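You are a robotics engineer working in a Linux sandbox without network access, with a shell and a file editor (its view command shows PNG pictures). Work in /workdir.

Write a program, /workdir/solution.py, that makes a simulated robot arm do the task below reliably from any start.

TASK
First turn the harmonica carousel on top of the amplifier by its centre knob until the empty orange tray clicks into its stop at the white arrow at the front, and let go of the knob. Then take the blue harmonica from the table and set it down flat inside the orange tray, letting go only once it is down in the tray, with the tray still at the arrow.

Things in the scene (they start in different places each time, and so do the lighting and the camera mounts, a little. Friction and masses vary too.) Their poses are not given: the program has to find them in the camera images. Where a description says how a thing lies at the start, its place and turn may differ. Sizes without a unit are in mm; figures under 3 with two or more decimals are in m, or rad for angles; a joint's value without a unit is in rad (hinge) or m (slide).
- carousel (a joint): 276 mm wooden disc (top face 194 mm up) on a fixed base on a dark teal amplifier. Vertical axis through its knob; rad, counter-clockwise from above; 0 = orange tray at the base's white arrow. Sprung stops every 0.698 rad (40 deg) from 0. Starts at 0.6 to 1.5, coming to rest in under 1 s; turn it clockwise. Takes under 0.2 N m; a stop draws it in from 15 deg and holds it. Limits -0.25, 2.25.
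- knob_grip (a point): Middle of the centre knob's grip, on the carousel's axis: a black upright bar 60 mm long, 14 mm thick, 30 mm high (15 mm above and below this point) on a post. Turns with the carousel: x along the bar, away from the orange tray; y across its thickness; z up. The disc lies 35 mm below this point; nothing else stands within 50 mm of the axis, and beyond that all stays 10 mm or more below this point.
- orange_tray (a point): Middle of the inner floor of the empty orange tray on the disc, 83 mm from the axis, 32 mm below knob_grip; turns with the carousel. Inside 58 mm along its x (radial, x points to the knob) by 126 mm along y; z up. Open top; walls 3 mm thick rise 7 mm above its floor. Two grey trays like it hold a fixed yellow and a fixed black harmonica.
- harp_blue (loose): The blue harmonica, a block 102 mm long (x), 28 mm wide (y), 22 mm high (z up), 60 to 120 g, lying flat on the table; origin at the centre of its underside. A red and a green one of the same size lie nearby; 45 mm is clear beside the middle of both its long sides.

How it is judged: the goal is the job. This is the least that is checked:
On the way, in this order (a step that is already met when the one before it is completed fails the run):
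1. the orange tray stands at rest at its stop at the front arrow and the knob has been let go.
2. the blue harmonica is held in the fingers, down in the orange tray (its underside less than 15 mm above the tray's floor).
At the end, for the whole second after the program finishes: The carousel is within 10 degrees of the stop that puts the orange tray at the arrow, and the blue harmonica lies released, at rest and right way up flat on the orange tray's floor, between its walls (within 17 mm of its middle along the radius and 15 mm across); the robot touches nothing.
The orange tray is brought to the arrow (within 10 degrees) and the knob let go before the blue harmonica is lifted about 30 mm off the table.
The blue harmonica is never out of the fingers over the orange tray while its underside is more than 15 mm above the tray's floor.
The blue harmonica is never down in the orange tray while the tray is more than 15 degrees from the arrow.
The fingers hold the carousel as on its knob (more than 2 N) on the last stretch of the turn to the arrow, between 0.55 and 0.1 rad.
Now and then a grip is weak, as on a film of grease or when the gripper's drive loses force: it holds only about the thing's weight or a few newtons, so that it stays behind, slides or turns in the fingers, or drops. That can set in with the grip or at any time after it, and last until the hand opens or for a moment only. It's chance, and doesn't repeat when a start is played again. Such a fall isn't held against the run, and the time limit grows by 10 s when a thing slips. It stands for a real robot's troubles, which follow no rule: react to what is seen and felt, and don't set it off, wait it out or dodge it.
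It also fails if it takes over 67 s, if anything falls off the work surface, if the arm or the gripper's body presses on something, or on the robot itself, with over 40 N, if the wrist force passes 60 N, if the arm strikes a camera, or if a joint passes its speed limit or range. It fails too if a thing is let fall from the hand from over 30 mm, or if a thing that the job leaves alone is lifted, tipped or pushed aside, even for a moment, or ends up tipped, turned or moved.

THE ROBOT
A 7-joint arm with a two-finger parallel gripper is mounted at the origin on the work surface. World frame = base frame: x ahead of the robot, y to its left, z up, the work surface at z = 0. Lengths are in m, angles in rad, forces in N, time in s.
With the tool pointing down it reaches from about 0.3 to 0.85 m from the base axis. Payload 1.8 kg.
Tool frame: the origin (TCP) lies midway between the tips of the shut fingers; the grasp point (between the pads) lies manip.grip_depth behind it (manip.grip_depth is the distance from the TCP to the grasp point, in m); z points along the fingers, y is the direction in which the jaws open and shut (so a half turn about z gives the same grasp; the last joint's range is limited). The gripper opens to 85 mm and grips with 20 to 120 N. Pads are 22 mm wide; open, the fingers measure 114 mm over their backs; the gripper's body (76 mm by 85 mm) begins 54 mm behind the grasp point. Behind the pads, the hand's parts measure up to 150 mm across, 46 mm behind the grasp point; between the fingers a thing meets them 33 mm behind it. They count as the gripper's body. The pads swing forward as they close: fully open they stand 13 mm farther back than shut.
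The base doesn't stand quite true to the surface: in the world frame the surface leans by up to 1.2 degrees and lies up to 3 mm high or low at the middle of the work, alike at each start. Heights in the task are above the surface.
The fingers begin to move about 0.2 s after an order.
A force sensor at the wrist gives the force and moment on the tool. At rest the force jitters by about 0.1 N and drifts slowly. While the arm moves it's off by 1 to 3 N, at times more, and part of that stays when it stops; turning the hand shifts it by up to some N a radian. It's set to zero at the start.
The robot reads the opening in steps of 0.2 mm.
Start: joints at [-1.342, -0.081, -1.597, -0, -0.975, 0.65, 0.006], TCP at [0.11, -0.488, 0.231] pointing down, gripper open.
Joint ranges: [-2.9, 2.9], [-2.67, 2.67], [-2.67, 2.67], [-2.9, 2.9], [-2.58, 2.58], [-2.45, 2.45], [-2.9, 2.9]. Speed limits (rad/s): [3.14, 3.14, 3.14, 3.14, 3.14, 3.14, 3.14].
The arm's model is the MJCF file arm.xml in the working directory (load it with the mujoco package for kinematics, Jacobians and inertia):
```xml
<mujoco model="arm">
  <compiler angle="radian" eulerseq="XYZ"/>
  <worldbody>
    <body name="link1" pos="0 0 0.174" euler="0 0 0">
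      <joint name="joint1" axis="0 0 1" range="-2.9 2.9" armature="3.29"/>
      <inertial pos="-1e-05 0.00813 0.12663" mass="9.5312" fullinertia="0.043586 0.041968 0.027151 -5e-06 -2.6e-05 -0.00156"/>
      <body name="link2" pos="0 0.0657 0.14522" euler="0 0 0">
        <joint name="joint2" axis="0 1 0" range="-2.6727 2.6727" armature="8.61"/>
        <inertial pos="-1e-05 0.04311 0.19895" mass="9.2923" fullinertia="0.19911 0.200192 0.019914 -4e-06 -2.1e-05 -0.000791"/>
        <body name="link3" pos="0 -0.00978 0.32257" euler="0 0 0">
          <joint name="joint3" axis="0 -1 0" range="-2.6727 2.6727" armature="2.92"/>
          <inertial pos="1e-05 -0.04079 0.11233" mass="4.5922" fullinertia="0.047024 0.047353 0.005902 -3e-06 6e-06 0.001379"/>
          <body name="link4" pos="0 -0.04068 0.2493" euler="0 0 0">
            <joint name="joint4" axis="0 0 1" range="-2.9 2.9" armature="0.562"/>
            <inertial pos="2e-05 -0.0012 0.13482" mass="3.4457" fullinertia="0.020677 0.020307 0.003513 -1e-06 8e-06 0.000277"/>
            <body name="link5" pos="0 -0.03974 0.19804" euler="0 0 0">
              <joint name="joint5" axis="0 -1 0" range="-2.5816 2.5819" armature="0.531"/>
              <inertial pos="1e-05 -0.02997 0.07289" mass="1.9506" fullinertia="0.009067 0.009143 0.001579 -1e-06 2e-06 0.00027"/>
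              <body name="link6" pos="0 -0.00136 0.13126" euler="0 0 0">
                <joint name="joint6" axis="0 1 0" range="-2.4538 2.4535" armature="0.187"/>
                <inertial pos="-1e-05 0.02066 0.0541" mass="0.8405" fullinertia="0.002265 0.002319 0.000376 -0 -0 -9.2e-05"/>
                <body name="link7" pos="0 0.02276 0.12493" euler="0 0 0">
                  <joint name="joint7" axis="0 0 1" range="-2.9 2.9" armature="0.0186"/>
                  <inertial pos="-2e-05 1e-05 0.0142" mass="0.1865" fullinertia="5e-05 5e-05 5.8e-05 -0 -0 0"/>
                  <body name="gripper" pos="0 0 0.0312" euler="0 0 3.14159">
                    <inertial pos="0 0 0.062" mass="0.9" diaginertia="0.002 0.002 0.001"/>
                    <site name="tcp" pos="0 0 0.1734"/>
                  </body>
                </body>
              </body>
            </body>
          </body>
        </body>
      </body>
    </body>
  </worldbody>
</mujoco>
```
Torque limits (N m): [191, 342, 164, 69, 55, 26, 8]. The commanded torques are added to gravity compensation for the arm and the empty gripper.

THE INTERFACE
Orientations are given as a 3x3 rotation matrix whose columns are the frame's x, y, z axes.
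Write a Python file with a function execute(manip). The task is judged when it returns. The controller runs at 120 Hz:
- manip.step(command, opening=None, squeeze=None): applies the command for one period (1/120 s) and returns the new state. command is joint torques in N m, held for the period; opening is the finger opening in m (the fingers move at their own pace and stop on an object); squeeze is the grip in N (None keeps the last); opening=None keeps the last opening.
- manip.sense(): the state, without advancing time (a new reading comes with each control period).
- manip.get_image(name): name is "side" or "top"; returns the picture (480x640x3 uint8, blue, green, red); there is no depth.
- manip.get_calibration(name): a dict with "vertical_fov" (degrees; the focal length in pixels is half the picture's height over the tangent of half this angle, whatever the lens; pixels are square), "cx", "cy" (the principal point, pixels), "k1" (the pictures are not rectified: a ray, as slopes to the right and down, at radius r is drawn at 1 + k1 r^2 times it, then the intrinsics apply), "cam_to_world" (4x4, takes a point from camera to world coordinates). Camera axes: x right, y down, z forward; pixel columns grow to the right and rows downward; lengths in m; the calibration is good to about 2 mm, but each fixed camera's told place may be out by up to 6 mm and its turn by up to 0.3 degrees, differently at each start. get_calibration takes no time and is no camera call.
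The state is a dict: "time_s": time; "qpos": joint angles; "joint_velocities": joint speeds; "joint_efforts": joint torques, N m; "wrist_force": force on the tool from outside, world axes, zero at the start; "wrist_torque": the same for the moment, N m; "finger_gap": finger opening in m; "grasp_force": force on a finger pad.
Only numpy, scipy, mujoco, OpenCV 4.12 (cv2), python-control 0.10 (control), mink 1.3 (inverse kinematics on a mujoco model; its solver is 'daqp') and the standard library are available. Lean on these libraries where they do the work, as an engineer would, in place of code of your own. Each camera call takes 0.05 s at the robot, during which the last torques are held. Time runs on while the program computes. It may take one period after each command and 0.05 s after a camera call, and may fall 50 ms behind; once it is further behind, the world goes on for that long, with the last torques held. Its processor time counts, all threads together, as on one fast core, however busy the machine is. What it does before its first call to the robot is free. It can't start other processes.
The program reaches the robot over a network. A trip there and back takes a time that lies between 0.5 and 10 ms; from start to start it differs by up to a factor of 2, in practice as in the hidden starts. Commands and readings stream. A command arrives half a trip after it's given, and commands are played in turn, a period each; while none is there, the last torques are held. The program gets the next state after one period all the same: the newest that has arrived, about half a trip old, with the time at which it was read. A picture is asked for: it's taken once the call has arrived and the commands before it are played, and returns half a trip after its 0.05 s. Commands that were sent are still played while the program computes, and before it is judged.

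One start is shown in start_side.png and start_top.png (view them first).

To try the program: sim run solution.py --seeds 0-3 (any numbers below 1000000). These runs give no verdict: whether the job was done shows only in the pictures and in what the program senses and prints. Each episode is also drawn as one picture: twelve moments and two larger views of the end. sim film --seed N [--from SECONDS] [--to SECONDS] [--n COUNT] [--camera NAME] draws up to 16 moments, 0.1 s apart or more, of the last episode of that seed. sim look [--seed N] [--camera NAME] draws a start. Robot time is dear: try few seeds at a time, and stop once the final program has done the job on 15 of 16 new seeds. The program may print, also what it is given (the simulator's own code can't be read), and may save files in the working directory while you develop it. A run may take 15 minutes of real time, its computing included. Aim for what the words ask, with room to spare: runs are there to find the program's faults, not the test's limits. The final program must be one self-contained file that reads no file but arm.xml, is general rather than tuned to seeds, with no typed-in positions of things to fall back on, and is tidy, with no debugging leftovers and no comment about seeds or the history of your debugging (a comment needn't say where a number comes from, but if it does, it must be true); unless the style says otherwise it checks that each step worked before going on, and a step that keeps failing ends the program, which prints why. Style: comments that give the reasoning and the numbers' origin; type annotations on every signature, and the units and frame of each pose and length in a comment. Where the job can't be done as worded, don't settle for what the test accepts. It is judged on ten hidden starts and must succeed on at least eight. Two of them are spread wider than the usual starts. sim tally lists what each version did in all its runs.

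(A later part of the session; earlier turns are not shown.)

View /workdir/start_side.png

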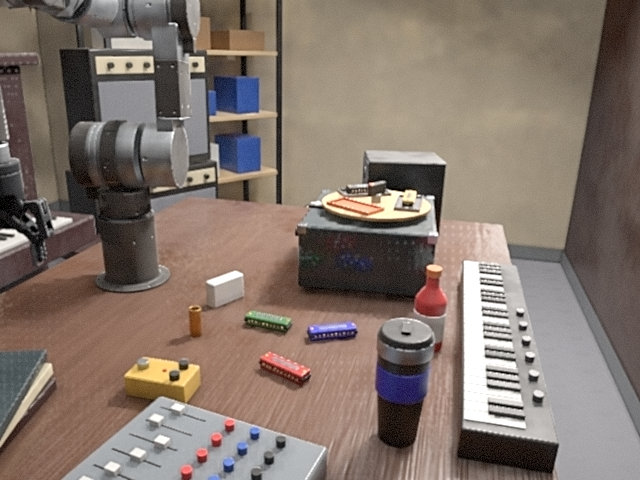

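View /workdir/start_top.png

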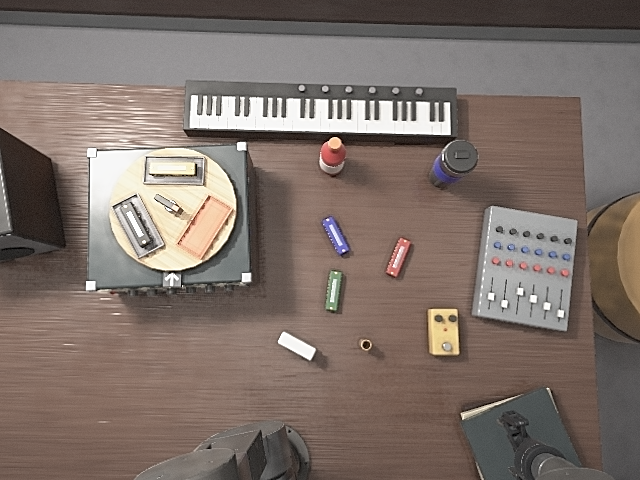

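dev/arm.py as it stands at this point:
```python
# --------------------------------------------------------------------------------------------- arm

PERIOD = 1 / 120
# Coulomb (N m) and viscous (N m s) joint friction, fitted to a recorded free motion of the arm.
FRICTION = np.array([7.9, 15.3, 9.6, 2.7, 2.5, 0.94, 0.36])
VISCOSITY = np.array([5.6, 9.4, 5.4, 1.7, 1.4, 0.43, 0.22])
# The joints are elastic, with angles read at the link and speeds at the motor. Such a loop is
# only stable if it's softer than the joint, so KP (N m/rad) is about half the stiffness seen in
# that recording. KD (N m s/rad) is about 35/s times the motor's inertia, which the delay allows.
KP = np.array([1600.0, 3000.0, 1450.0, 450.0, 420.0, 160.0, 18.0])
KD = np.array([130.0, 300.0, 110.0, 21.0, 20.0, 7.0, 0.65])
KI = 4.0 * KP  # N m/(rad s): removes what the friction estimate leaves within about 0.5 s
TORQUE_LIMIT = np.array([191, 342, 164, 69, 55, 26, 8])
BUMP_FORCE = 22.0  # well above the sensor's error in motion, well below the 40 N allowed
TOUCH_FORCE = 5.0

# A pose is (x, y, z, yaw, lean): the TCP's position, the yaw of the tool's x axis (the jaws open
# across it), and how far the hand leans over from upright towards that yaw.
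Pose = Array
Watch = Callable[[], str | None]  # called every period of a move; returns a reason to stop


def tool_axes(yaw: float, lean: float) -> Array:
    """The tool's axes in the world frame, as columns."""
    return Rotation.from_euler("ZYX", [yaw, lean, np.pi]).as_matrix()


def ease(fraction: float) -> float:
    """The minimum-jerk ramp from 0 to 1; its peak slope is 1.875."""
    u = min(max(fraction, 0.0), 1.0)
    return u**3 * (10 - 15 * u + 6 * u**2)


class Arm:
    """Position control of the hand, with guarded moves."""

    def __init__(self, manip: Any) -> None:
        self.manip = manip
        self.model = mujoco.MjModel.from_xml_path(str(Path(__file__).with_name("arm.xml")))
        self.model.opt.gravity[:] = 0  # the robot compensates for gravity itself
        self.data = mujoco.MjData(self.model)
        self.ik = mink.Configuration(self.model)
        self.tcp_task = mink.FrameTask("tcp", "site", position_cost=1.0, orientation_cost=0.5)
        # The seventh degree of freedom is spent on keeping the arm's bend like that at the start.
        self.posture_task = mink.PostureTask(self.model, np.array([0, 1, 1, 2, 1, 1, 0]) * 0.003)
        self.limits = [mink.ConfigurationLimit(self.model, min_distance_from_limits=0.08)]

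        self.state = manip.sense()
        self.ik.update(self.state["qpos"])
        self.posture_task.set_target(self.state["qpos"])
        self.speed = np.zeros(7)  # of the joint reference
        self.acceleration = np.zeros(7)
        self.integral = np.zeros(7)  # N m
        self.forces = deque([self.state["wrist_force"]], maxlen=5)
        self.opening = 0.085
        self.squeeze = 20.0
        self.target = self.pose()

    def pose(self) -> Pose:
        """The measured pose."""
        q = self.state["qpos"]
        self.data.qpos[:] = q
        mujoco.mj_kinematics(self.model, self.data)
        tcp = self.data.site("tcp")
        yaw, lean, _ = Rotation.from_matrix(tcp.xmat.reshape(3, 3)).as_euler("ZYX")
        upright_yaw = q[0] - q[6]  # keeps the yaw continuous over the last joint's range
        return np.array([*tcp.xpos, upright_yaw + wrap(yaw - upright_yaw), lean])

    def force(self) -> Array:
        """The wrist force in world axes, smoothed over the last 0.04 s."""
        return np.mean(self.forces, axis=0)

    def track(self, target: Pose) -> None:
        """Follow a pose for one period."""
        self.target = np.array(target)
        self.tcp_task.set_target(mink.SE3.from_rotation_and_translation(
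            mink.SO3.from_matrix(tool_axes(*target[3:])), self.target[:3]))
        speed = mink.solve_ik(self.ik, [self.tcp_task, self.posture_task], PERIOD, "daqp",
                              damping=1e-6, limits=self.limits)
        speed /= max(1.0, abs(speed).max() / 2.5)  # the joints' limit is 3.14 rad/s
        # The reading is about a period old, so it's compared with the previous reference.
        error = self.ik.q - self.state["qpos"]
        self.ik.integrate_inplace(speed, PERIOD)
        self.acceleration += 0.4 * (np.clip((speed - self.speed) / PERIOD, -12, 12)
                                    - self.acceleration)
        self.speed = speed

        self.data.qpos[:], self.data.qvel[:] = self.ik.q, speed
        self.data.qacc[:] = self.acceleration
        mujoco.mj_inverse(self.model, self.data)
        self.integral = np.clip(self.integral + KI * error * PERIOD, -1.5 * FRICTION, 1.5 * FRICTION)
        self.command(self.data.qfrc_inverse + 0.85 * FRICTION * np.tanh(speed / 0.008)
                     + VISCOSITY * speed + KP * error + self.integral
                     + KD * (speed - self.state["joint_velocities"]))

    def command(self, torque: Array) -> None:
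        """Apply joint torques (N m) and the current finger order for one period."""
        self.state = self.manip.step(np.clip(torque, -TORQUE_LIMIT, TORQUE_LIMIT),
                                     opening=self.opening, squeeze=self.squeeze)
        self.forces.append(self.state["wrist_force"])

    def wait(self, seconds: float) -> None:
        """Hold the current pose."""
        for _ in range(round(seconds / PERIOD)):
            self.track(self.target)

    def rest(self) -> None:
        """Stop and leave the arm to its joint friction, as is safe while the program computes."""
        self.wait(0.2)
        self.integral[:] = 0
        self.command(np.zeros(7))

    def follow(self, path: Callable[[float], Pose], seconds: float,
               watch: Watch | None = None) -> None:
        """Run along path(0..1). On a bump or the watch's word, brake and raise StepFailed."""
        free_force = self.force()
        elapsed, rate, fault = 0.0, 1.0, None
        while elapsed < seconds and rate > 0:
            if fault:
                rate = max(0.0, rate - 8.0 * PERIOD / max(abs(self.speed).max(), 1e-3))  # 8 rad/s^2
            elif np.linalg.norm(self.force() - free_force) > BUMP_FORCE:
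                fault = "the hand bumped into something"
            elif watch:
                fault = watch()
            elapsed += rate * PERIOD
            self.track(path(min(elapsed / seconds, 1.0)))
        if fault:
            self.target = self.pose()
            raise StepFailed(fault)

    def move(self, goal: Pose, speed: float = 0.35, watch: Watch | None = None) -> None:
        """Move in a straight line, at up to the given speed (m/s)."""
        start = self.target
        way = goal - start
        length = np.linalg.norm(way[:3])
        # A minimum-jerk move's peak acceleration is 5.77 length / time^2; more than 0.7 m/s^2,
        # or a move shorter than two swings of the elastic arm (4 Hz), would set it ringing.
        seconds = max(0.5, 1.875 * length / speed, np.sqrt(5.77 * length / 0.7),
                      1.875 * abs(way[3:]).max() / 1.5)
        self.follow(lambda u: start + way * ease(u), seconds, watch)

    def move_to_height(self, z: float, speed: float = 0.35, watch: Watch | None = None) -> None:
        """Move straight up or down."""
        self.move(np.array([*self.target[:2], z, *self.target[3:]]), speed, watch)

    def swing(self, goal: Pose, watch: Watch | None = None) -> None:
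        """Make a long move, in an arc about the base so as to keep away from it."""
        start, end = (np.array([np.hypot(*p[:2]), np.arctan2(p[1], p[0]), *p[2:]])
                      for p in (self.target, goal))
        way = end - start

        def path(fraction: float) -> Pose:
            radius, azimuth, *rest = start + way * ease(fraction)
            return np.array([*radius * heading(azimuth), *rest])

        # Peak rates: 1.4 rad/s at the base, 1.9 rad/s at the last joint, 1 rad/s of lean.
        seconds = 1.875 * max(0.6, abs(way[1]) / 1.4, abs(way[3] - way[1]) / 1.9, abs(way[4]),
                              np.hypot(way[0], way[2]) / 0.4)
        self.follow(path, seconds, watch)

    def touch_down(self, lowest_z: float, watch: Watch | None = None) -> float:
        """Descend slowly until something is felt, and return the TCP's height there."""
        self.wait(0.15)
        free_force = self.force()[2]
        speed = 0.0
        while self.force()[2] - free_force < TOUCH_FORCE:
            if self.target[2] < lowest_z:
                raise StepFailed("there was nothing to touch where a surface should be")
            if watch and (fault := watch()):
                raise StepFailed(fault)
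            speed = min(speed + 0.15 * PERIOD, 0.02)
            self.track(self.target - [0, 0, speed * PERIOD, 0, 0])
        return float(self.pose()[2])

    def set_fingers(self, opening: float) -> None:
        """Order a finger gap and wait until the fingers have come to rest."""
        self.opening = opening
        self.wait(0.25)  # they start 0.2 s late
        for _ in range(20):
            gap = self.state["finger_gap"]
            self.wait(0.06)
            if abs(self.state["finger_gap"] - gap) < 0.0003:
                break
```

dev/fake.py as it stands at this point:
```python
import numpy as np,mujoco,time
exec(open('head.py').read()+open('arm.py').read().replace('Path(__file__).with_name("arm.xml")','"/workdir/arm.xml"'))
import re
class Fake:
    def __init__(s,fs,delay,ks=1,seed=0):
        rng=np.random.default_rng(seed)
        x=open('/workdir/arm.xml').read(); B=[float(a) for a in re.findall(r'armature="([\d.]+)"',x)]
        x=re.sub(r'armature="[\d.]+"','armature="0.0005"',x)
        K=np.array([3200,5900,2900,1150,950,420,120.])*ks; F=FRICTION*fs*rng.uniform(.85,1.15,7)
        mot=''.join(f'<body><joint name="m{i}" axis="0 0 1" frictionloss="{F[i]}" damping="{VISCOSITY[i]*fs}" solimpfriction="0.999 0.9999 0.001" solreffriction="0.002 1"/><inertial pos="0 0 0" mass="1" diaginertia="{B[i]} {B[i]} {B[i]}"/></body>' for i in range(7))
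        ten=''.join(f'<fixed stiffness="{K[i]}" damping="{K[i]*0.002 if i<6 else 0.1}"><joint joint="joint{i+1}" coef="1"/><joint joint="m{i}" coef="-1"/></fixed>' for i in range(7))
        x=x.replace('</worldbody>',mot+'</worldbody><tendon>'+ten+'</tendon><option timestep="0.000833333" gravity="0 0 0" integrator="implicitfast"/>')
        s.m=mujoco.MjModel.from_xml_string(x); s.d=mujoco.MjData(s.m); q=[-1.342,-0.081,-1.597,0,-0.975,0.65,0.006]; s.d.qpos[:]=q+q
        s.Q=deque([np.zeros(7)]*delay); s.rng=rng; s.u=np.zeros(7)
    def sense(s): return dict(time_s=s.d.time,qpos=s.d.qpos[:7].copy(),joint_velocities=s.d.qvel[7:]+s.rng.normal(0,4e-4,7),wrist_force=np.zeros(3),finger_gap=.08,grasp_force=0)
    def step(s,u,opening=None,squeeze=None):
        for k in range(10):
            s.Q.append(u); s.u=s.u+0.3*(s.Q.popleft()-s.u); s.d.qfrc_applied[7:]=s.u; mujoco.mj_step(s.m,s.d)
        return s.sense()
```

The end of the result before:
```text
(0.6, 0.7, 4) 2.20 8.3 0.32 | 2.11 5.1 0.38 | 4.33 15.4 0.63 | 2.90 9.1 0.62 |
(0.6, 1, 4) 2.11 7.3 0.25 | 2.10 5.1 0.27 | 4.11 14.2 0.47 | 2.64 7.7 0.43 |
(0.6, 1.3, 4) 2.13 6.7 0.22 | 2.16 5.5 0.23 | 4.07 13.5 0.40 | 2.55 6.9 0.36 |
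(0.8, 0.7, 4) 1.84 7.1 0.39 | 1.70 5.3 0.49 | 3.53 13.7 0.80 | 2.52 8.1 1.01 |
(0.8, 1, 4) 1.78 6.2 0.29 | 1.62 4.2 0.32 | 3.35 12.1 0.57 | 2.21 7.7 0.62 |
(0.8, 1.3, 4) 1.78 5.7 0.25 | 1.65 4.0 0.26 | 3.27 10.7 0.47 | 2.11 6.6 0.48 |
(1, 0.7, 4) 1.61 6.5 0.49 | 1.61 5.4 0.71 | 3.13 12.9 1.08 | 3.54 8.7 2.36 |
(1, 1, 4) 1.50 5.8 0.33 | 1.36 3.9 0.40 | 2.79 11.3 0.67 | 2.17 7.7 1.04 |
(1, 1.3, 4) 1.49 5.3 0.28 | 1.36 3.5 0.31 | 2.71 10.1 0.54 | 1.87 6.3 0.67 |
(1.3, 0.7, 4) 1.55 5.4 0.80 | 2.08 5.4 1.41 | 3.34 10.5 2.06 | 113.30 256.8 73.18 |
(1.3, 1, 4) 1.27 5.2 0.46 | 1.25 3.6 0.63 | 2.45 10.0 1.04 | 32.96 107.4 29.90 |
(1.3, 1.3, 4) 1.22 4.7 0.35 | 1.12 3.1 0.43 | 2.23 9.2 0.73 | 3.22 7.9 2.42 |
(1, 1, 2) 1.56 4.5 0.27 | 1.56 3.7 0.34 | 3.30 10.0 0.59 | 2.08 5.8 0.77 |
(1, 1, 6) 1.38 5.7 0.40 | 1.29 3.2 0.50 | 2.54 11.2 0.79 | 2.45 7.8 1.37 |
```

```bash
cd /workdir/dev; python - <<'E'
s=open('arm.py').read()
s=s.replace("is about half the stiffness seen in\n# that recording. KD (N m s/rad) is about 35/s","is under half the stiffness seen in\n# that recording. KD (N m s/rad) is about 45/s")
s=s.replace("[1600.0, 3000.0, 1450.0, 450.0, 420.0, 160.0, 18.0]","[1300.0, 2400.0, 1150.0, 380.0, 360.0, 140.0, 16.0]").replace("[130.0, 300.0, 110.0, 21.0, 20.0, 7.0, 0.65]","[165.0, 380.0, 135.0, 26.0, 25.0, 8.5, 0.75]")
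s=s.replace("KI = 4.0 * KP  # N m/(rad s): removes what the friction estimate leaves within about 0.5 s","KI = 3.5 * KP  # N m/(rad s); takes up what the friction estimate leaves")
open('arm.py','w').write(s)
E
cat > job.py <<'E'
# --------------------------------------------------------------------------------------------- job

TRAVEL_HEIGHT = 0.285  # of the TCP: what it carries clears the knob, the tallest thing, by 25 mm
SURFACE_DOUBT = 0.016  # 3 mm, plus 1.2 degrees over 0.4 m, plus a margin
KNOB_OPENING = 0.050  # 18 mm spare each side, with the fingers' backs inside the free 50 mm
KNOB_SQUEEZE = 40.0  # 0.2 N m over the 22 mm pads takes only 9 N
HARP_OPENING = 0.052  # 12 mm spare each side, with the whole finger inside the free 45 mm
HARP_SQUEEZE = 50.0
RELEASE_OPENING = 0.038  # frees the harmonica without the fingers reaching the knob
TIP_CLEARANCE = 0.006  # fingertips above the harmonica's underside: pads span its mid-height
ATTEMPTS = 4


def tip_drop(gap: float, lean: float) -> float:
    """How far the lowest corner of the fingertips is below the TCP."""
    behind = 0.013 * (gap / 0.085) ** 2.6  # the pads' swing: 0 when shut, 13 mm when fully open
    return 0.011 * abs(np.sin(lean)) - behind * np.cos(lean)


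def hand_outline(gap: float) -> Array:
    """Points (n, 3), in the tool frame, on the outside of the hand at a finger gap."""
    # Slabs as (half thickness, half width, from, to), the last two measured back from the TCP.
    slabs = [(0.011, gap / 2 + 0.0145, 0.0, 0.040),  # fingers
             (0.018, gap / 2 + 0.0325, 0.050, 0.075),  # knuckles, 150 mm across when fully open
             (0.018, 0.070, 0.075, 0.115),  # the links that drive them
             (0.040, 0.043, 0.073, 0.230)]  # body and flange
    return np.array([(x * half_x, y * half_y, -back) for half_x, half_y, near, far in slabs
                     for back in np.linspace(near, far, 5)
                     for x in (-1, 0, 1) for y in (-1, -0.5, 0, 0.5, 1) if 1 in (abs(x), abs(y))])


def choose_grasp(harp: Harmonica, yaw: float, obstacles: list[Obstacle]) -> tuple[float, float]:
    """The grasp's shift (m) from the harmonica's middle towards the yaw, and the hand's lean.

    Upright at the middle is best. If the hand would then pass within 12 mm of a tall thing,
    it leans along the harmonica, and shifts, as little as will do.
    """
    outline = hand_outline(HARP_OPENING)
    options = [(side * shift, side * lean) for shift, lean in
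               ((0, 0), (0, 0.2), (0, 0.35), (0.008, 0.45), (0.016, 0.55), (0.022, 0.65))
               for side in (1, -1)]
    clearances = []
    for shift, lean in options:
        tcp = np.array([*harp.xy + shift * heading(yaw), harp.z + tip_drop(HARP_OPENING, lean)])
        points = tcp + outline @ tool_axes(yaw, lean).T
        clearances.append(min([0.012] + [o.distance(points).min() for o in obstacles]))
    best = int(np.argmax(clearances))  # the first of equals
    if clearances[best] < -0.004:  # the outlines err on the big side by about this much
        raise StepFailed("there is no room for the hand at the blue harmonica")
    return options[best]


class Job:
    """The steps of the task, and what has been learned about the scene."""

    def __init__(self, manip: Any) -> None:
        self.manip = manip
        self.arm = Arm(manip)
        # Where the arm starts, it hides none of the work from the top camera.
        self.lookout = np.array([*self.arm.target[:2], TRAVEL_HEIGHT, self.arm.target[3], 0.0])
        self.camera_shift = np.zeros(3)  # true less told position of the top camera
        self.disc_z = DISC_TOP
        self.table_z = 0.0
        self.view: View
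        self.axis: Array  # of the carousel (x, y)
        self.tray_yaw: float  # from the axis to the orange tray
        self.arrow_yaw: float  # from the axis to the arrow

    @property
    def floor_z(self) -> float:
        """Height of the orange tray's floor."""
        return self.disc_z + TRAY_FLOOR - DISC_TOP

    def tray_xy(self) -> Array:
        """The middle of the orange tray."""
        return self.axis + TRAY_RADIUS * heading(self.tray_yaw)

    def carousel_angle(self) -> float:
        """How far the orange tray is counter-clockwise from the arrow."""
        return wrap(self.tray_yaw - self.arrow_yaw)

    def rise(self, watch: Watch | None = None) -> None:
        """Go straight up to the travel height."""
        if self.arm.target[2] < TRAVEL_HEIGHT - 0.01:
            self.arm.move_to_height(TRAVEL_HEIGHT, watch=watch)

    def look(self) -> None:
        """Get the arm out of the way and measure the carousel in a new picture."""
        self.rise()
        if np.linalg.norm(self.arm.target[:2] - self.lookout[:2]) > 0.01:
            self.arm.swing(self.lookout)
        self.arm.rest()
        image = np.mean([self.manip.get_image("top") for _ in range(2)], axis=0, dtype=np.float32)
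        calibration = self.manip.get_calibration("top")
        self.view = View(image, calibration, calibration["cam_to_world"][:3, 3] + self.camera_shift)
        self.axis = find_axis(self.view, self.disc_z)
        self.tray_yaw = find_tray_yaw(self.view, self.axis, self.disc_z)
        self.arrow_yaw = find_arrow_yaw(self.view, self.axis, self.disc_z, self.tray_yaw)

    def knob_yaw(self) -> float:
        """The hand's yaw that puts the jaws across the knob's bar."""
        # With the arrow facing the robot, this keeps the last joint well inside its range.
        return wrap(self.arrow_yaw + np.pi) + self.carousel_angle()

    def feel_tray_floor(self) -> None:
        """Measure the carousel's height by touching the empty tray's floor with shut fingers."""
        arm = self.arm
        arm.opening = 0.0
        arm.swing(np.array([*self.tray_xy(), TRAVEL_HEIGHT, self.knob_yaw(), 0.0]))
        arm.move_to_height(TRAY_FLOOR + SURFACE_DOUBT)
        disc_z = arm.touch_down(TRAY_FLOOR - SURFACE_DOUBT) - TRAY_FLOOR + DISC_TOP
        self.axis = self.view.slide(self.axis, self.disc_z, disc_z)
        self.disc_z = disc_z

    def grip_fault(self, thickness: float) -> str | None:
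        """What's wrong, if anything, with the grip on a thing of that thickness."""
        gap, force = self.arm.state["finger_gap"], self.arm.state["grasp_force"]
        if abs(gap - thickness) > 0.004:
            return f"the fingers are {gap * 1000:.0f} mm apart on a {thickness * 1000:.0f} mm thing"
        if force < 0.3 * self.arm.squeeze:
            return f"the grip has fallen to {force:.0f} N"
        return None

    def turn_carousel(self) -> None:
        """Grip the knob, turn the orange tray to the arrow and let go."""
        arm = self.arm
        angle, start_yaw = self.carousel_angle(), self.knob_yaw()
        knob_top = self.disc_z + KNOB_TOP - DISC_TOP
        arm.opening, arm.squeeze = KNOB_OPENING, KNOB_SQUEEZE
        above = np.array([*self.axis, knob_top + 0.02, start_yaw, 0.0])
        if arm.target[2] < above[2]:
            arm.move_to_height(above[2])
            arm.move(above)
        else:
            arm.swing(np.array([*self.axis, TRAVEL_HEIGHT, start_yaw, 0.0]))
        arm.move_to_height(knob_top - 0.022, speed=0.1)  # the tips stay above the trays' loads
        arm.wait(0.2)
        free_force = arm.force()[:2]

        def yield_to_knob(yaw: float) -> None:
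            """For one period, hold a yaw and give way to the sideways force of the fixed knob."""
            force = arm.force()[:2] - free_force
            size = np.linalg.norm(force)
            if size > 2 * BUMP_FORCE:
                raise StepFailed("the hand jammed on the knob")
            speed = min(0.0015 * max(size - 1.5, 0), 0.03)  # 1.5 N is the sensor's own error
            xy = arm.target[:2] + force / max(size, 1e-6) * speed * PERIOD
            arm.track(np.array([*xy, arm.target[2], yaw, 0.0]))

        try:
            # Close slowly, so that the hand has time to centre itself on the bar.
            for t in np.arange(0, 1.6, PERIOD):
                arm.opening = max(KNOB_OPENING - 0.05 * t, 0.0)
                yield_to_knob(start_yaw)
            felt = []
            seconds = 0.8 + 1.3 * abs(angle)
            for t in np.arange(0, seconds + 0.4, PERIOD):
                if fault := self.grip_fault(KNOB_THICKNESS):
                    raise StepFailed(f"on the knob, {fault}")
                yield_to_knob(start_yaw - angle * ease(t / seconds))
                felt.append(arm.pose())
            self.correct_camera(np.array(felt))
        finally:
            arm.set_fingers(KNOB_OPENING)

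    def correct_camera(self, poses: Array) -> None:
        """Shift the camera to fit the poses (n, 5) in which the hand held the knob."""
        # In each pose the axis lies in the plane midway between the jaws. The extra rows, a weak
        # pull towards no shift, only matter if the turn was too short to fix both directions.
        normals = heading(poses[:, 3] + np.pi / 2)
        misses = np.sum(normals * (poses[:, :2] - self.axis), axis=1)
        shift = np.linalg.lstsq(np.vstack([normals, 0.7 * np.eye(2)]), [*misses, 0, 0])[0]
        self.camera_shift[:2] += shift

    def locate_harmonica(self) -> Harmonica:
        return find_harmonica(self.view, self.table_z)

    def pick(self, harp: Harmonica) -> tuple[float, float, float]:
        arm = self.arm
        azimuth = np.arctan2(harp.xy[1], harp.xy[0])
        tray_azimuth = np.arctan2(*self.tray_xy()[::-1])
        # The harmonica may lie either way round in the tray: take the shortest turn that keeps
        # the last joint, whose angle is about azimuth - yaw, inside its range.
        halves = np.pi * np.arange(-3, 4)
        pairs = [(a, b) for a in harp.yaw + halves for b in self.tray_yaw + np.pi / 2 + halves
                 if abs(azimuth - a) < 2.4 and abs(tray_azimuth - b) < 2.4]
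        yaw, place_yaw = min(pairs, key=lambda p: abs(p[0] - p[1]) + 0.1 * abs(azimuth - p[0]))
        obstacles = [find_amplifier(self.view, self.axis), *find_tall_clutter(self.view, harp)]
        shift, lean = choose_grasp(harp, yaw, obstacles)
        arm.opening, arm.squeeze = HARP_OPENING, HARP_SQUEEZE
        arm.swing(np.array([*harp.xy + shift * heading(yaw), TRAVEL_HEIGHT, yaw, lean]))
        drop = tip_drop(HARP_OPENING, lean)
        arm.move_to_height(harp.z + HARP_HEIGHT + SURFACE_DOUBT + drop)
        arm.move_to_height(harp.z + SURFACE_DOUBT + drop, speed=0.06)
        z = arm.touch_down(harp.z - SURFACE_DOUBT + drop) - drop
        self.table_z = z
        xy = self.view.slide(harp.xy, harp.z + HARP_HEIGHT, z + HARP_HEIGHT)
        arm.move(np.array([*xy + shift * heading(yaw), z + TIP_CLEARANCE + tip_drop(HARP_WIDTH, lean), yaw, lean]))
        arm.set_fingers(0.0)
        arm.wait(0.1)
        if fault := self.grip_fault(HARP_WIDTH):
            raise StepFailed(f"on the harmonica, {fault}")
        pose = arm.pose()
        return place_yaw, (pose[:2] - xy) @ heading(yaw), pose[2] - z

    def place(self, yaw: float, shift: float, height: float) -> None:
        arm = self.arm
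        def watch() -> str | None:
            return None if arm.state["finger_gap"] > 0.015 else "the harmonica slipped out of the fingers"
        self.rise(watch)
        arm.swing(np.array([*self.tray_xy() + shift * heading(yaw), TRAVEL_HEIGHT, yaw, arm.target[4]]), watch)
        down = self.floor_z + height
        arm.move_to_height(down + 0.016, watch=watch)
        z = arm.touch_down(down - 0.008, watch)
        print('placed', z - down)
        arm.set_fingers(RELEASE_OPENING)

    def run(self) -> None:
        self.rise()
        self.arm.wait(max(0.0, 0.8 - self.arm.state["time_s"]))
        self.look()
        self.feel_tray_floor()
        self.turn_carousel()
        self.look()
        print(np.degrees(self.carousel_angle()), self.camera_shift, self.disc_z)
        self.place(*self.pick(self.locate_harmonica()))
        self.look()
        h = find_harmonica(self.view, self.floor_z)
        print('table', self.table_z, 'final', (h.xy - self.tray_xy()) @ heading(np.array([self.tray_yaw, self.tray_yaw + np.pi / 2])).T, np.degrees(wrap(h.yaw - self.tray_yaw - np.pi / 2, np.pi)))


def execute(manip: Any) -> None:
    """Do the task; if a step keeps failing, print why and stop."""
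    cv2.setNumThreads(1)  # all threads' time counts against the robot's clock
    try:
        Job(manip).run()
    except StepFailed as failure:
        print(f"Stopped: {failure}.")
E
cat > logger.py <<'E'

DBG={}
import pickle,glob
_execute=execute
class Spy:
    def __init__(s,m): s.m=m; s.L=[]; s.I=[]; s.grip_depth=m.grip_depth; s.arm=None
    def sense(s): return s.m.sense()
    def get_calibration(s,n): return s.m.get_calibration(n)
    def get_image(s,n):
        im=s.m.get_image(n); s.I.append((s.L[-1][0],n,im,s.m.get_calibration(n))); return im
    def step(s,u,opening=None,squeeze=None):
        if 'meddle' in globals(): opening=meddle(s,opening)
        t=s.m.step(u,opening=opening,squeeze=squeeze)
        s.L.append(np.r_[t['time_s'],t['qpos'],s.arm.target,t['wrist_force'],t['wrist_torque'],t['finger_gap'],t['grasp_force'],opening,u]); return t
_init=Arm.__init__
def _i(self,m): _init(self,m); m.arm=self
Arm.__init__=_i
def execute(manip):
    s=Spy(manip)
    try: _execute(s)
    finally:
        k=len(glob.glob('/workdir/data/log_*.pkl')); pickle.dump((np.array(s.L),s.I),open(f'/workdir/data/log_{k}.pkl','wb')); print('log',k)
E
cat > pl.py <<'E'
import sys,pickle,numpy as np,mujoco,matplotlib; matplotlib.use('Agg'); import matplotlib.pyplot as P
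m=mujoco.MjModel.from_xml_path('/workdir/arm.xml'); d=mujoco.MjData(m)
L,I=pickle.load(open(f'/workdir/data/log_{sys.argv[1]}.pkl','rb'))
if len(sys.argv)>2: L=L[(L[:,0]>float(sys.argv[2]))&(L[:,0]<float(sys.argv[3]))]
X=[]
for r in L: d.qpos[:]=r[1:8]; mujoco.mj_kinematics(m,d); X.append(d.site_xpos[0].copy())
X=np.array(X); t=L[:,0]
f,a=P.subplots(6,1,figsize=(18,14),sharex=True)
a[0].plot(t,X); a[1].plot(t,(X-L[:,8:11])*1e3); a[2].plot(t,L[:,13:16]); a[3].plot(t,L[:,16:19]); a[4].plot(t,L[:,19]*1e3,t,L[:,20],t,L[:,21]*1e3); a[5].plot(t,L[:,1:8])
for x,n in zip(a,'pos err_mm force torque gap/grip/order q'.split()): x.grid(); x.set_ylabel(n)
P.tight_layout(); P.savefig('/workdir/pics/p.png',dpi=90); k=np.diff(t)>0.02; print('gaps',np.c_[t[:-1][k],np.diff(t)[k]].round(2).tolist())
E
cat head.py vision.py arm.py job.py logger.py > ../try.py; cd ..; sim run try.py --seeds 1; python dev/pl.py 0
```

View /workdir/pics/p.png

```text
seed 1: ran (31.75 s, 0.05 s of it while the program computed)
  peaks (forces smoothed over 0.04 s; joint_speed as a share of its limit): {'wrist_N': 33.83, 'joint_speed': 0.51}
  printed:
    0.18247063538702657 [ 0.00592029 -0.00817857  0.        ] 0.19087918796641512
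    placed 0.0014424411101917611
    table -0.002264078384730112 final [-0.00166811  0.00183943] -0.03767871856691995
    log 0
seed 1 drawn, picture: /workdir/pics/film_14_1.png
1 run
gaps [[1.01, 0.11], [16.3, 0.16]]
```

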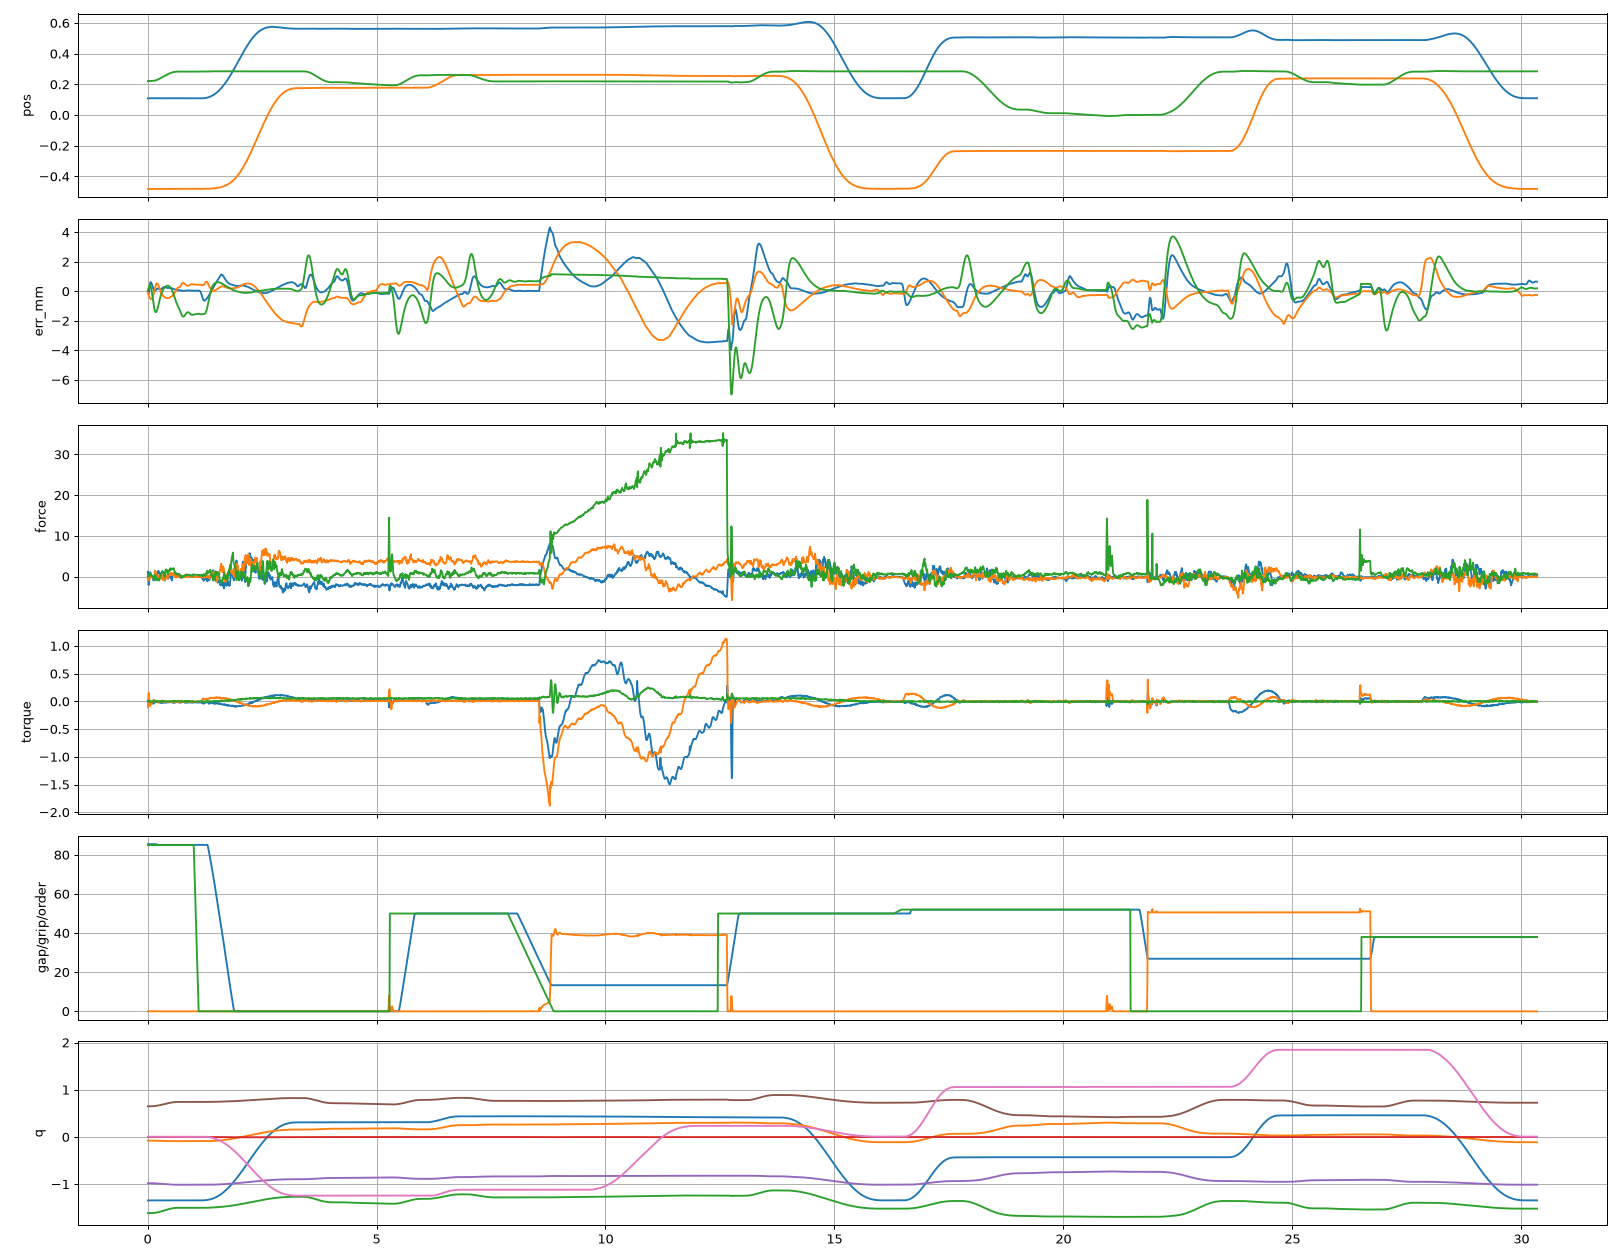

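View /workdir/pics/film_14_1.png

```bash
cd /workdir; sim film --seed 1 --from 22 --to 27.5 --n 12 --camera top;  sim film --seed 1 --from 22 --to 27.5 --n 12 --camera side
```

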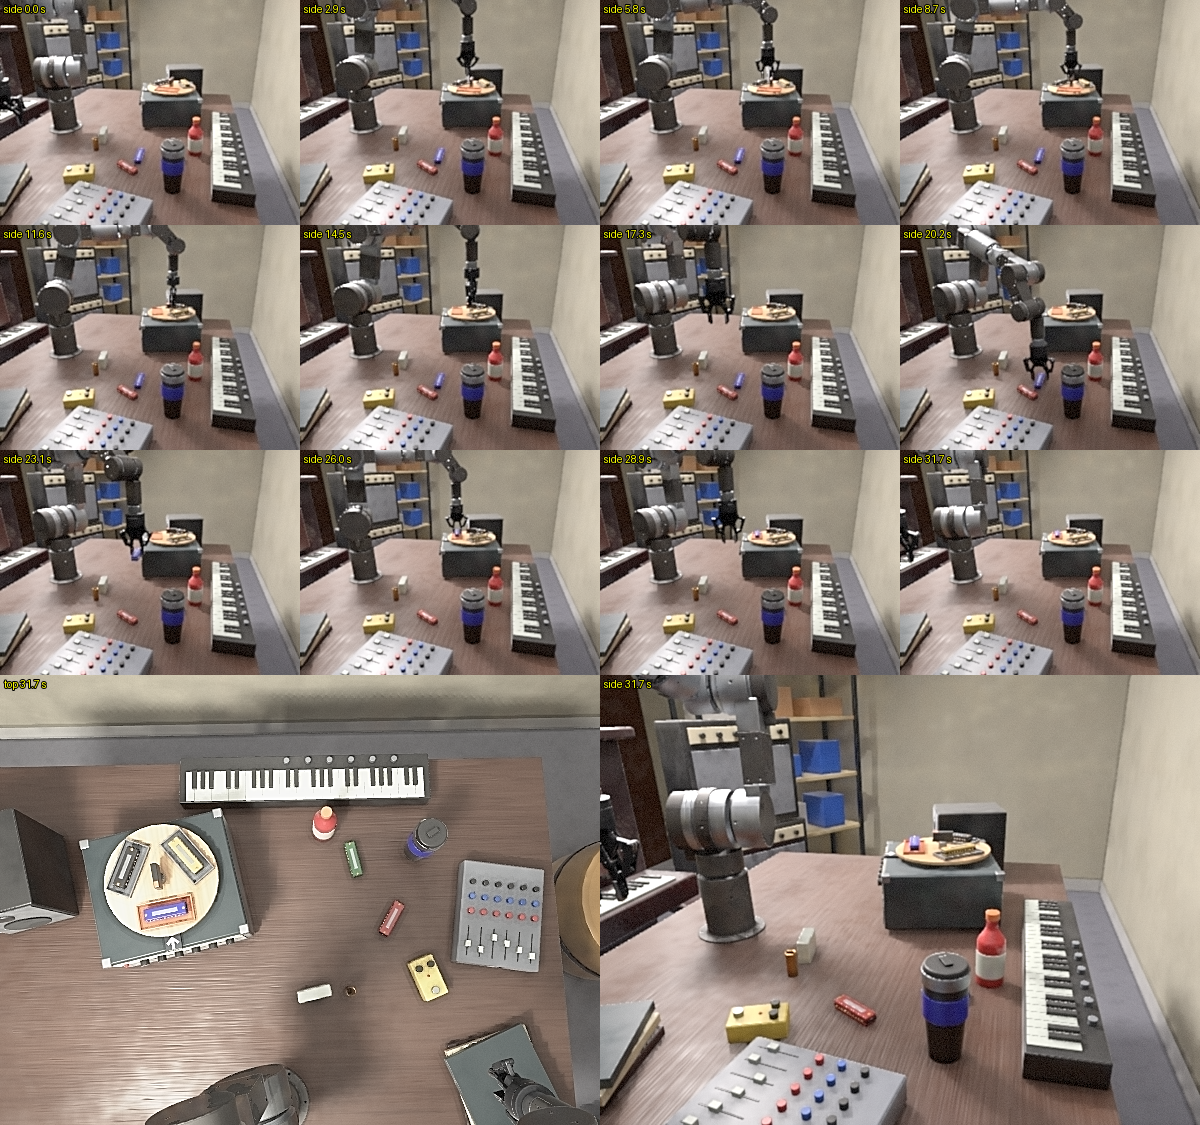

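```text
picture: /workdir/pics/part_0_1.png
picture: /workdir/pics/part_1_1.png
```

```bash
cd /workdir/dev; python - <<'E'
s=open('arm.py').read()
s=s.replace('''    def track(self, target: Pose) -> None:
        """Follow a pose for one period."""''','''    def track(self, target: Pose, held: bool = False) -> None:
        """Follow a pose for one period; held says that the hand is fast to something fixed."""''')
s=s.replace('''        self.integral = np.clip(self.integral + KI * error * PERIOD, -1.5 * FRICTION, 1.5 * FRICTION)
''','''        # While the hand is held the integral would only build up force, so it's made to leak.
        self.integral += (KI * error - held * 5.0 * self.integral) * PERIOD
        self.integral = np.clip(self.integral, -1.5 * FRICTION, 1.5 * FRICTION)
''')
open('arm.py','w').write(s)
s=open('job.py').read()
s=s.replace("free_force = arm.force()[:2]","free_force = arm.force()").replace("force = arm.force()[:2] - free_force","force = arm.force() - free_force")
s=s.replace('''            xy = arm.target[:2] + force / max(size, 1e-6) * speed * PERIOD
            arm.track(np.array([*xy, arm.target[2], yaw, 0.0]))''','''            position = arm.target[:3] + force / max(size, 1e-6) * speed * PERIOD
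            arm.track(np.array([*position, yaw, 0.0]), held=True)''').replace("give way to the sideways force","give way to the force")
open('job.py','w').write(s)
E
cat head.py vision.py arm.py job.py logger.py > ../try.py; cd ..; sim run try.py --seeds 2-7; python dev/pl.py 1
```

View /workdir/pics/p.png

```text
seed 2: ran (30.93 s)
  peaks (forces smoothed over 0.04 s; joint_speed as a share of its limit): {'wrist_N': 5.45, 'joint_speed': 0.45}
  printed:
    0.5474119061710031 [-0.00581568 -0.00163877  0.        ] 0.1918890319002935
    placed 0.00012109161411816283
    table -0.003040364397193546 final [ 5.35737105e-05 -1.16411019e-03] 0.434963226318378
    log 2
seed 3: ran (31.64 s, 0.06 s of it while the program computed)
  peaks (forces smoothed over 0.04 s; joint_speed as a share of its limit): {'wrist_N': 5.67, 'joint_speed': 0.6}
  printed:
    -0.1824706353969499 [-0.00022306  0.0031246   0.        ] 0.19139799119901782
    placed 0.00527011196881827
    table -0.0022167804164572873 final [-0.00106936 -0.00221483] 0.40972900390625255
    log 3
seed 4: ran (32.37 s)
  peaks (forces smoothed over 0.04 s; joint_speed as a share of its limit): {'wrist_N': 8.29, 'joint_speed': 0.6}
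  printed:
    0.5474119061710031 [0.00434166 0.00230423 0.        ] 0.19103363285282587
    placed 0.0007036577562777591
    table -0.0035613338368838403 final [-0.00133161  0.00092123] -0.249473571777335
    log 4
seed 5: ran (31.01 s, 0.06 s of it while the program computed)
  peaks (forces smoothed over 0.04 s; joint_speed as a share of its limit): {'wrist_N': 6.63, 'joint_speed': 0.55}
  printed:
    -0.1824706353969499 [0.00103079 0.00097756 0.        ] 0.1916330761788351
    placed 0.0003469968913821786
    table -0.0009831857358247047 final [-0.00168333  0.00034346] 0.1984939575195316
    log 1
seed 6: ran (31.87 s, 0.05 s of it while the program computed)
  peaks (forces smoothed over 0.04 s; joint_speed as a share of its limit): {'wrist_N': 8.82, 'joint_speed': 0.6}
  printed:
    -1.2772944477488795 [0.00439845 0.00186781 0.        ] 0.19106180859542862
    placed 0.0007847805363682958
    table -0.002922288843652088 final [-0.0015203   0.00089117] 0.19008636474608465
    log 6
seed 7: ran (32.19 s, 0.06 s of it while the program computed)
  peaks (forces smoothed over 0.04 s; joint_speed as a share of its limit): {'wrist_N': 7.85, 'joint_speed': 0.6}
  printed:
    0.5474119061710031 [0.00337422 0.00199928 0.        ] 0.19090253951480243
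    placed 0.0012817273285889719
    table -0.0018108373170551144 final [-0.00117734 -0.00175322] 0.0
    log 5
seed 2 drawn, picture: /workdir/pics/film_20_2.png
seed 3 drawn, picture: /workdir/pics/film_20_3.png
seed 4 drawn, picture: /workdir/pics/film_20_4.png
seed 5 drawn, picture: /workdir/pics/film_20_5.png
seed 6 drawn, picture: /workdir/pics/film_20_6.png
seed 7 drawn, picture: /workdir/pics/film_20_7.png
6 run
gaps [[1.01, 0.11], [15.46, 0.17]]
```

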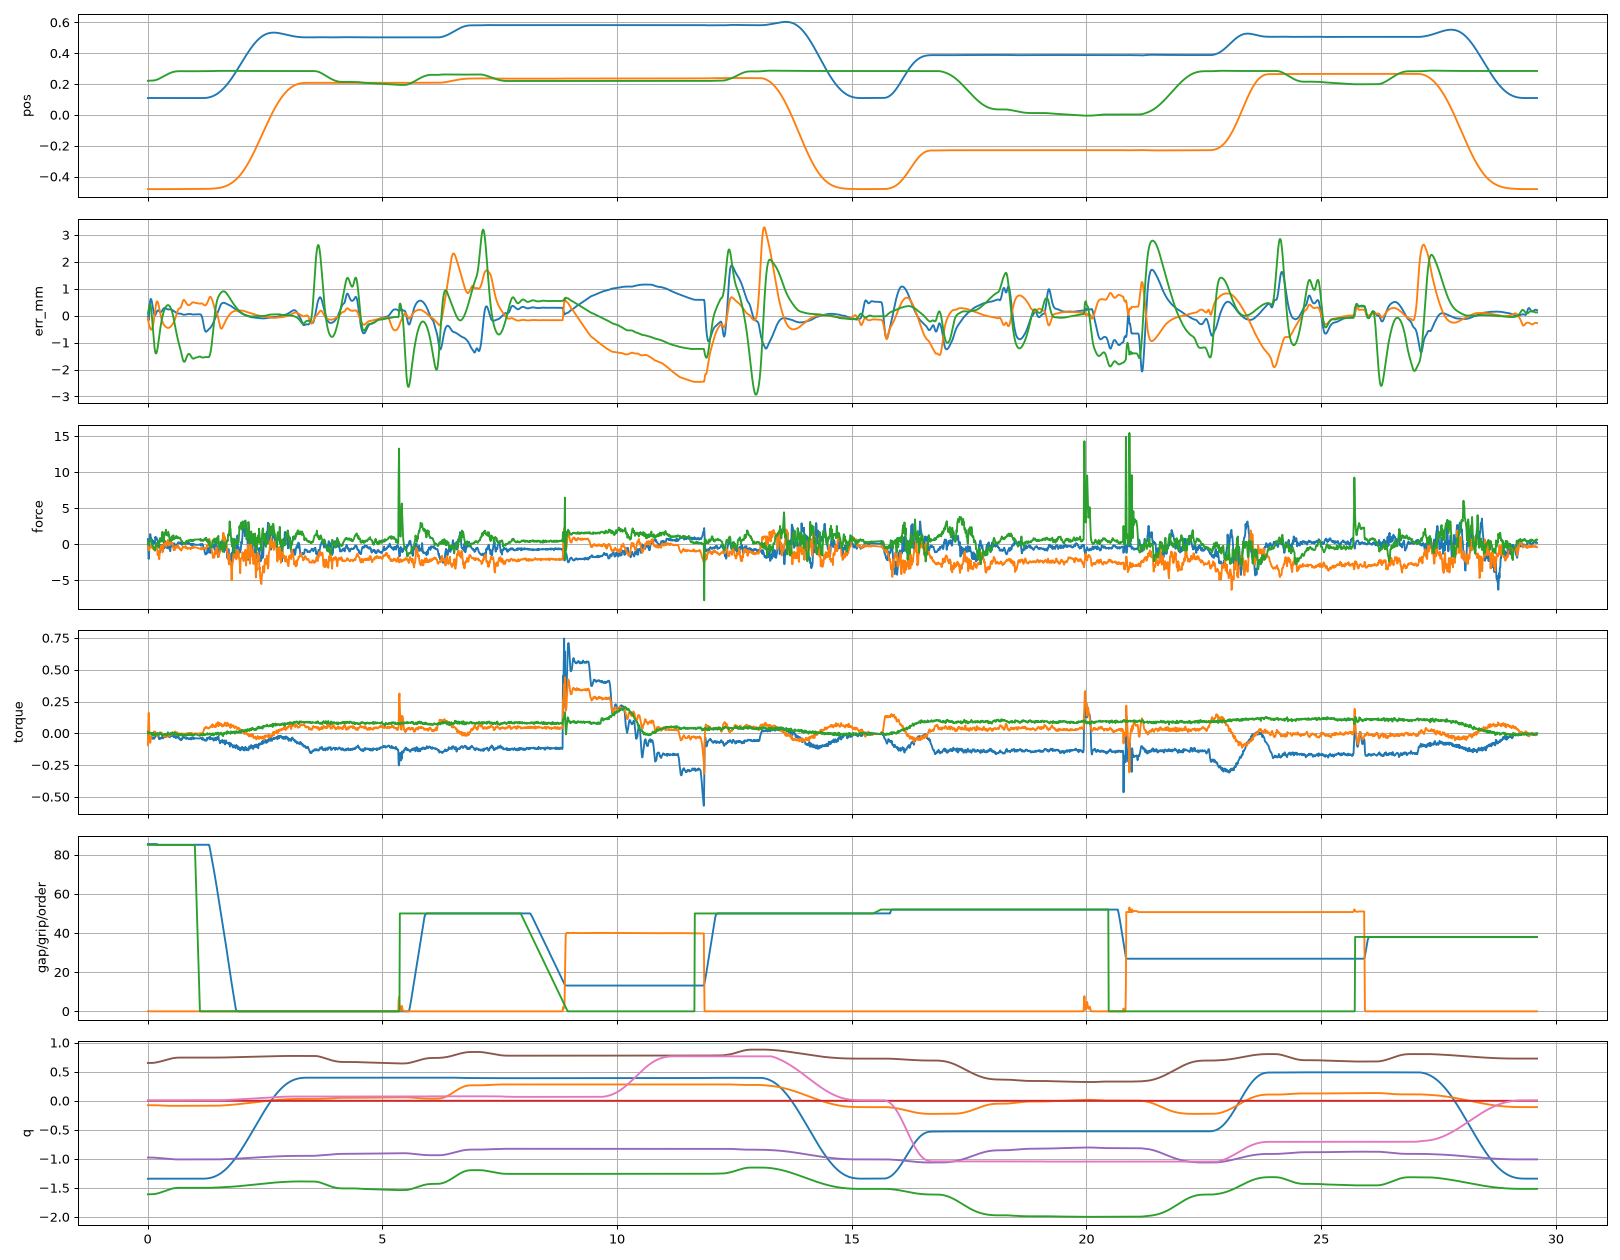

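```bash
cd /workdir; python dev/pl.py 3 20 28.5
```

View /workdir/pics/p.png

```text
gaps []
```

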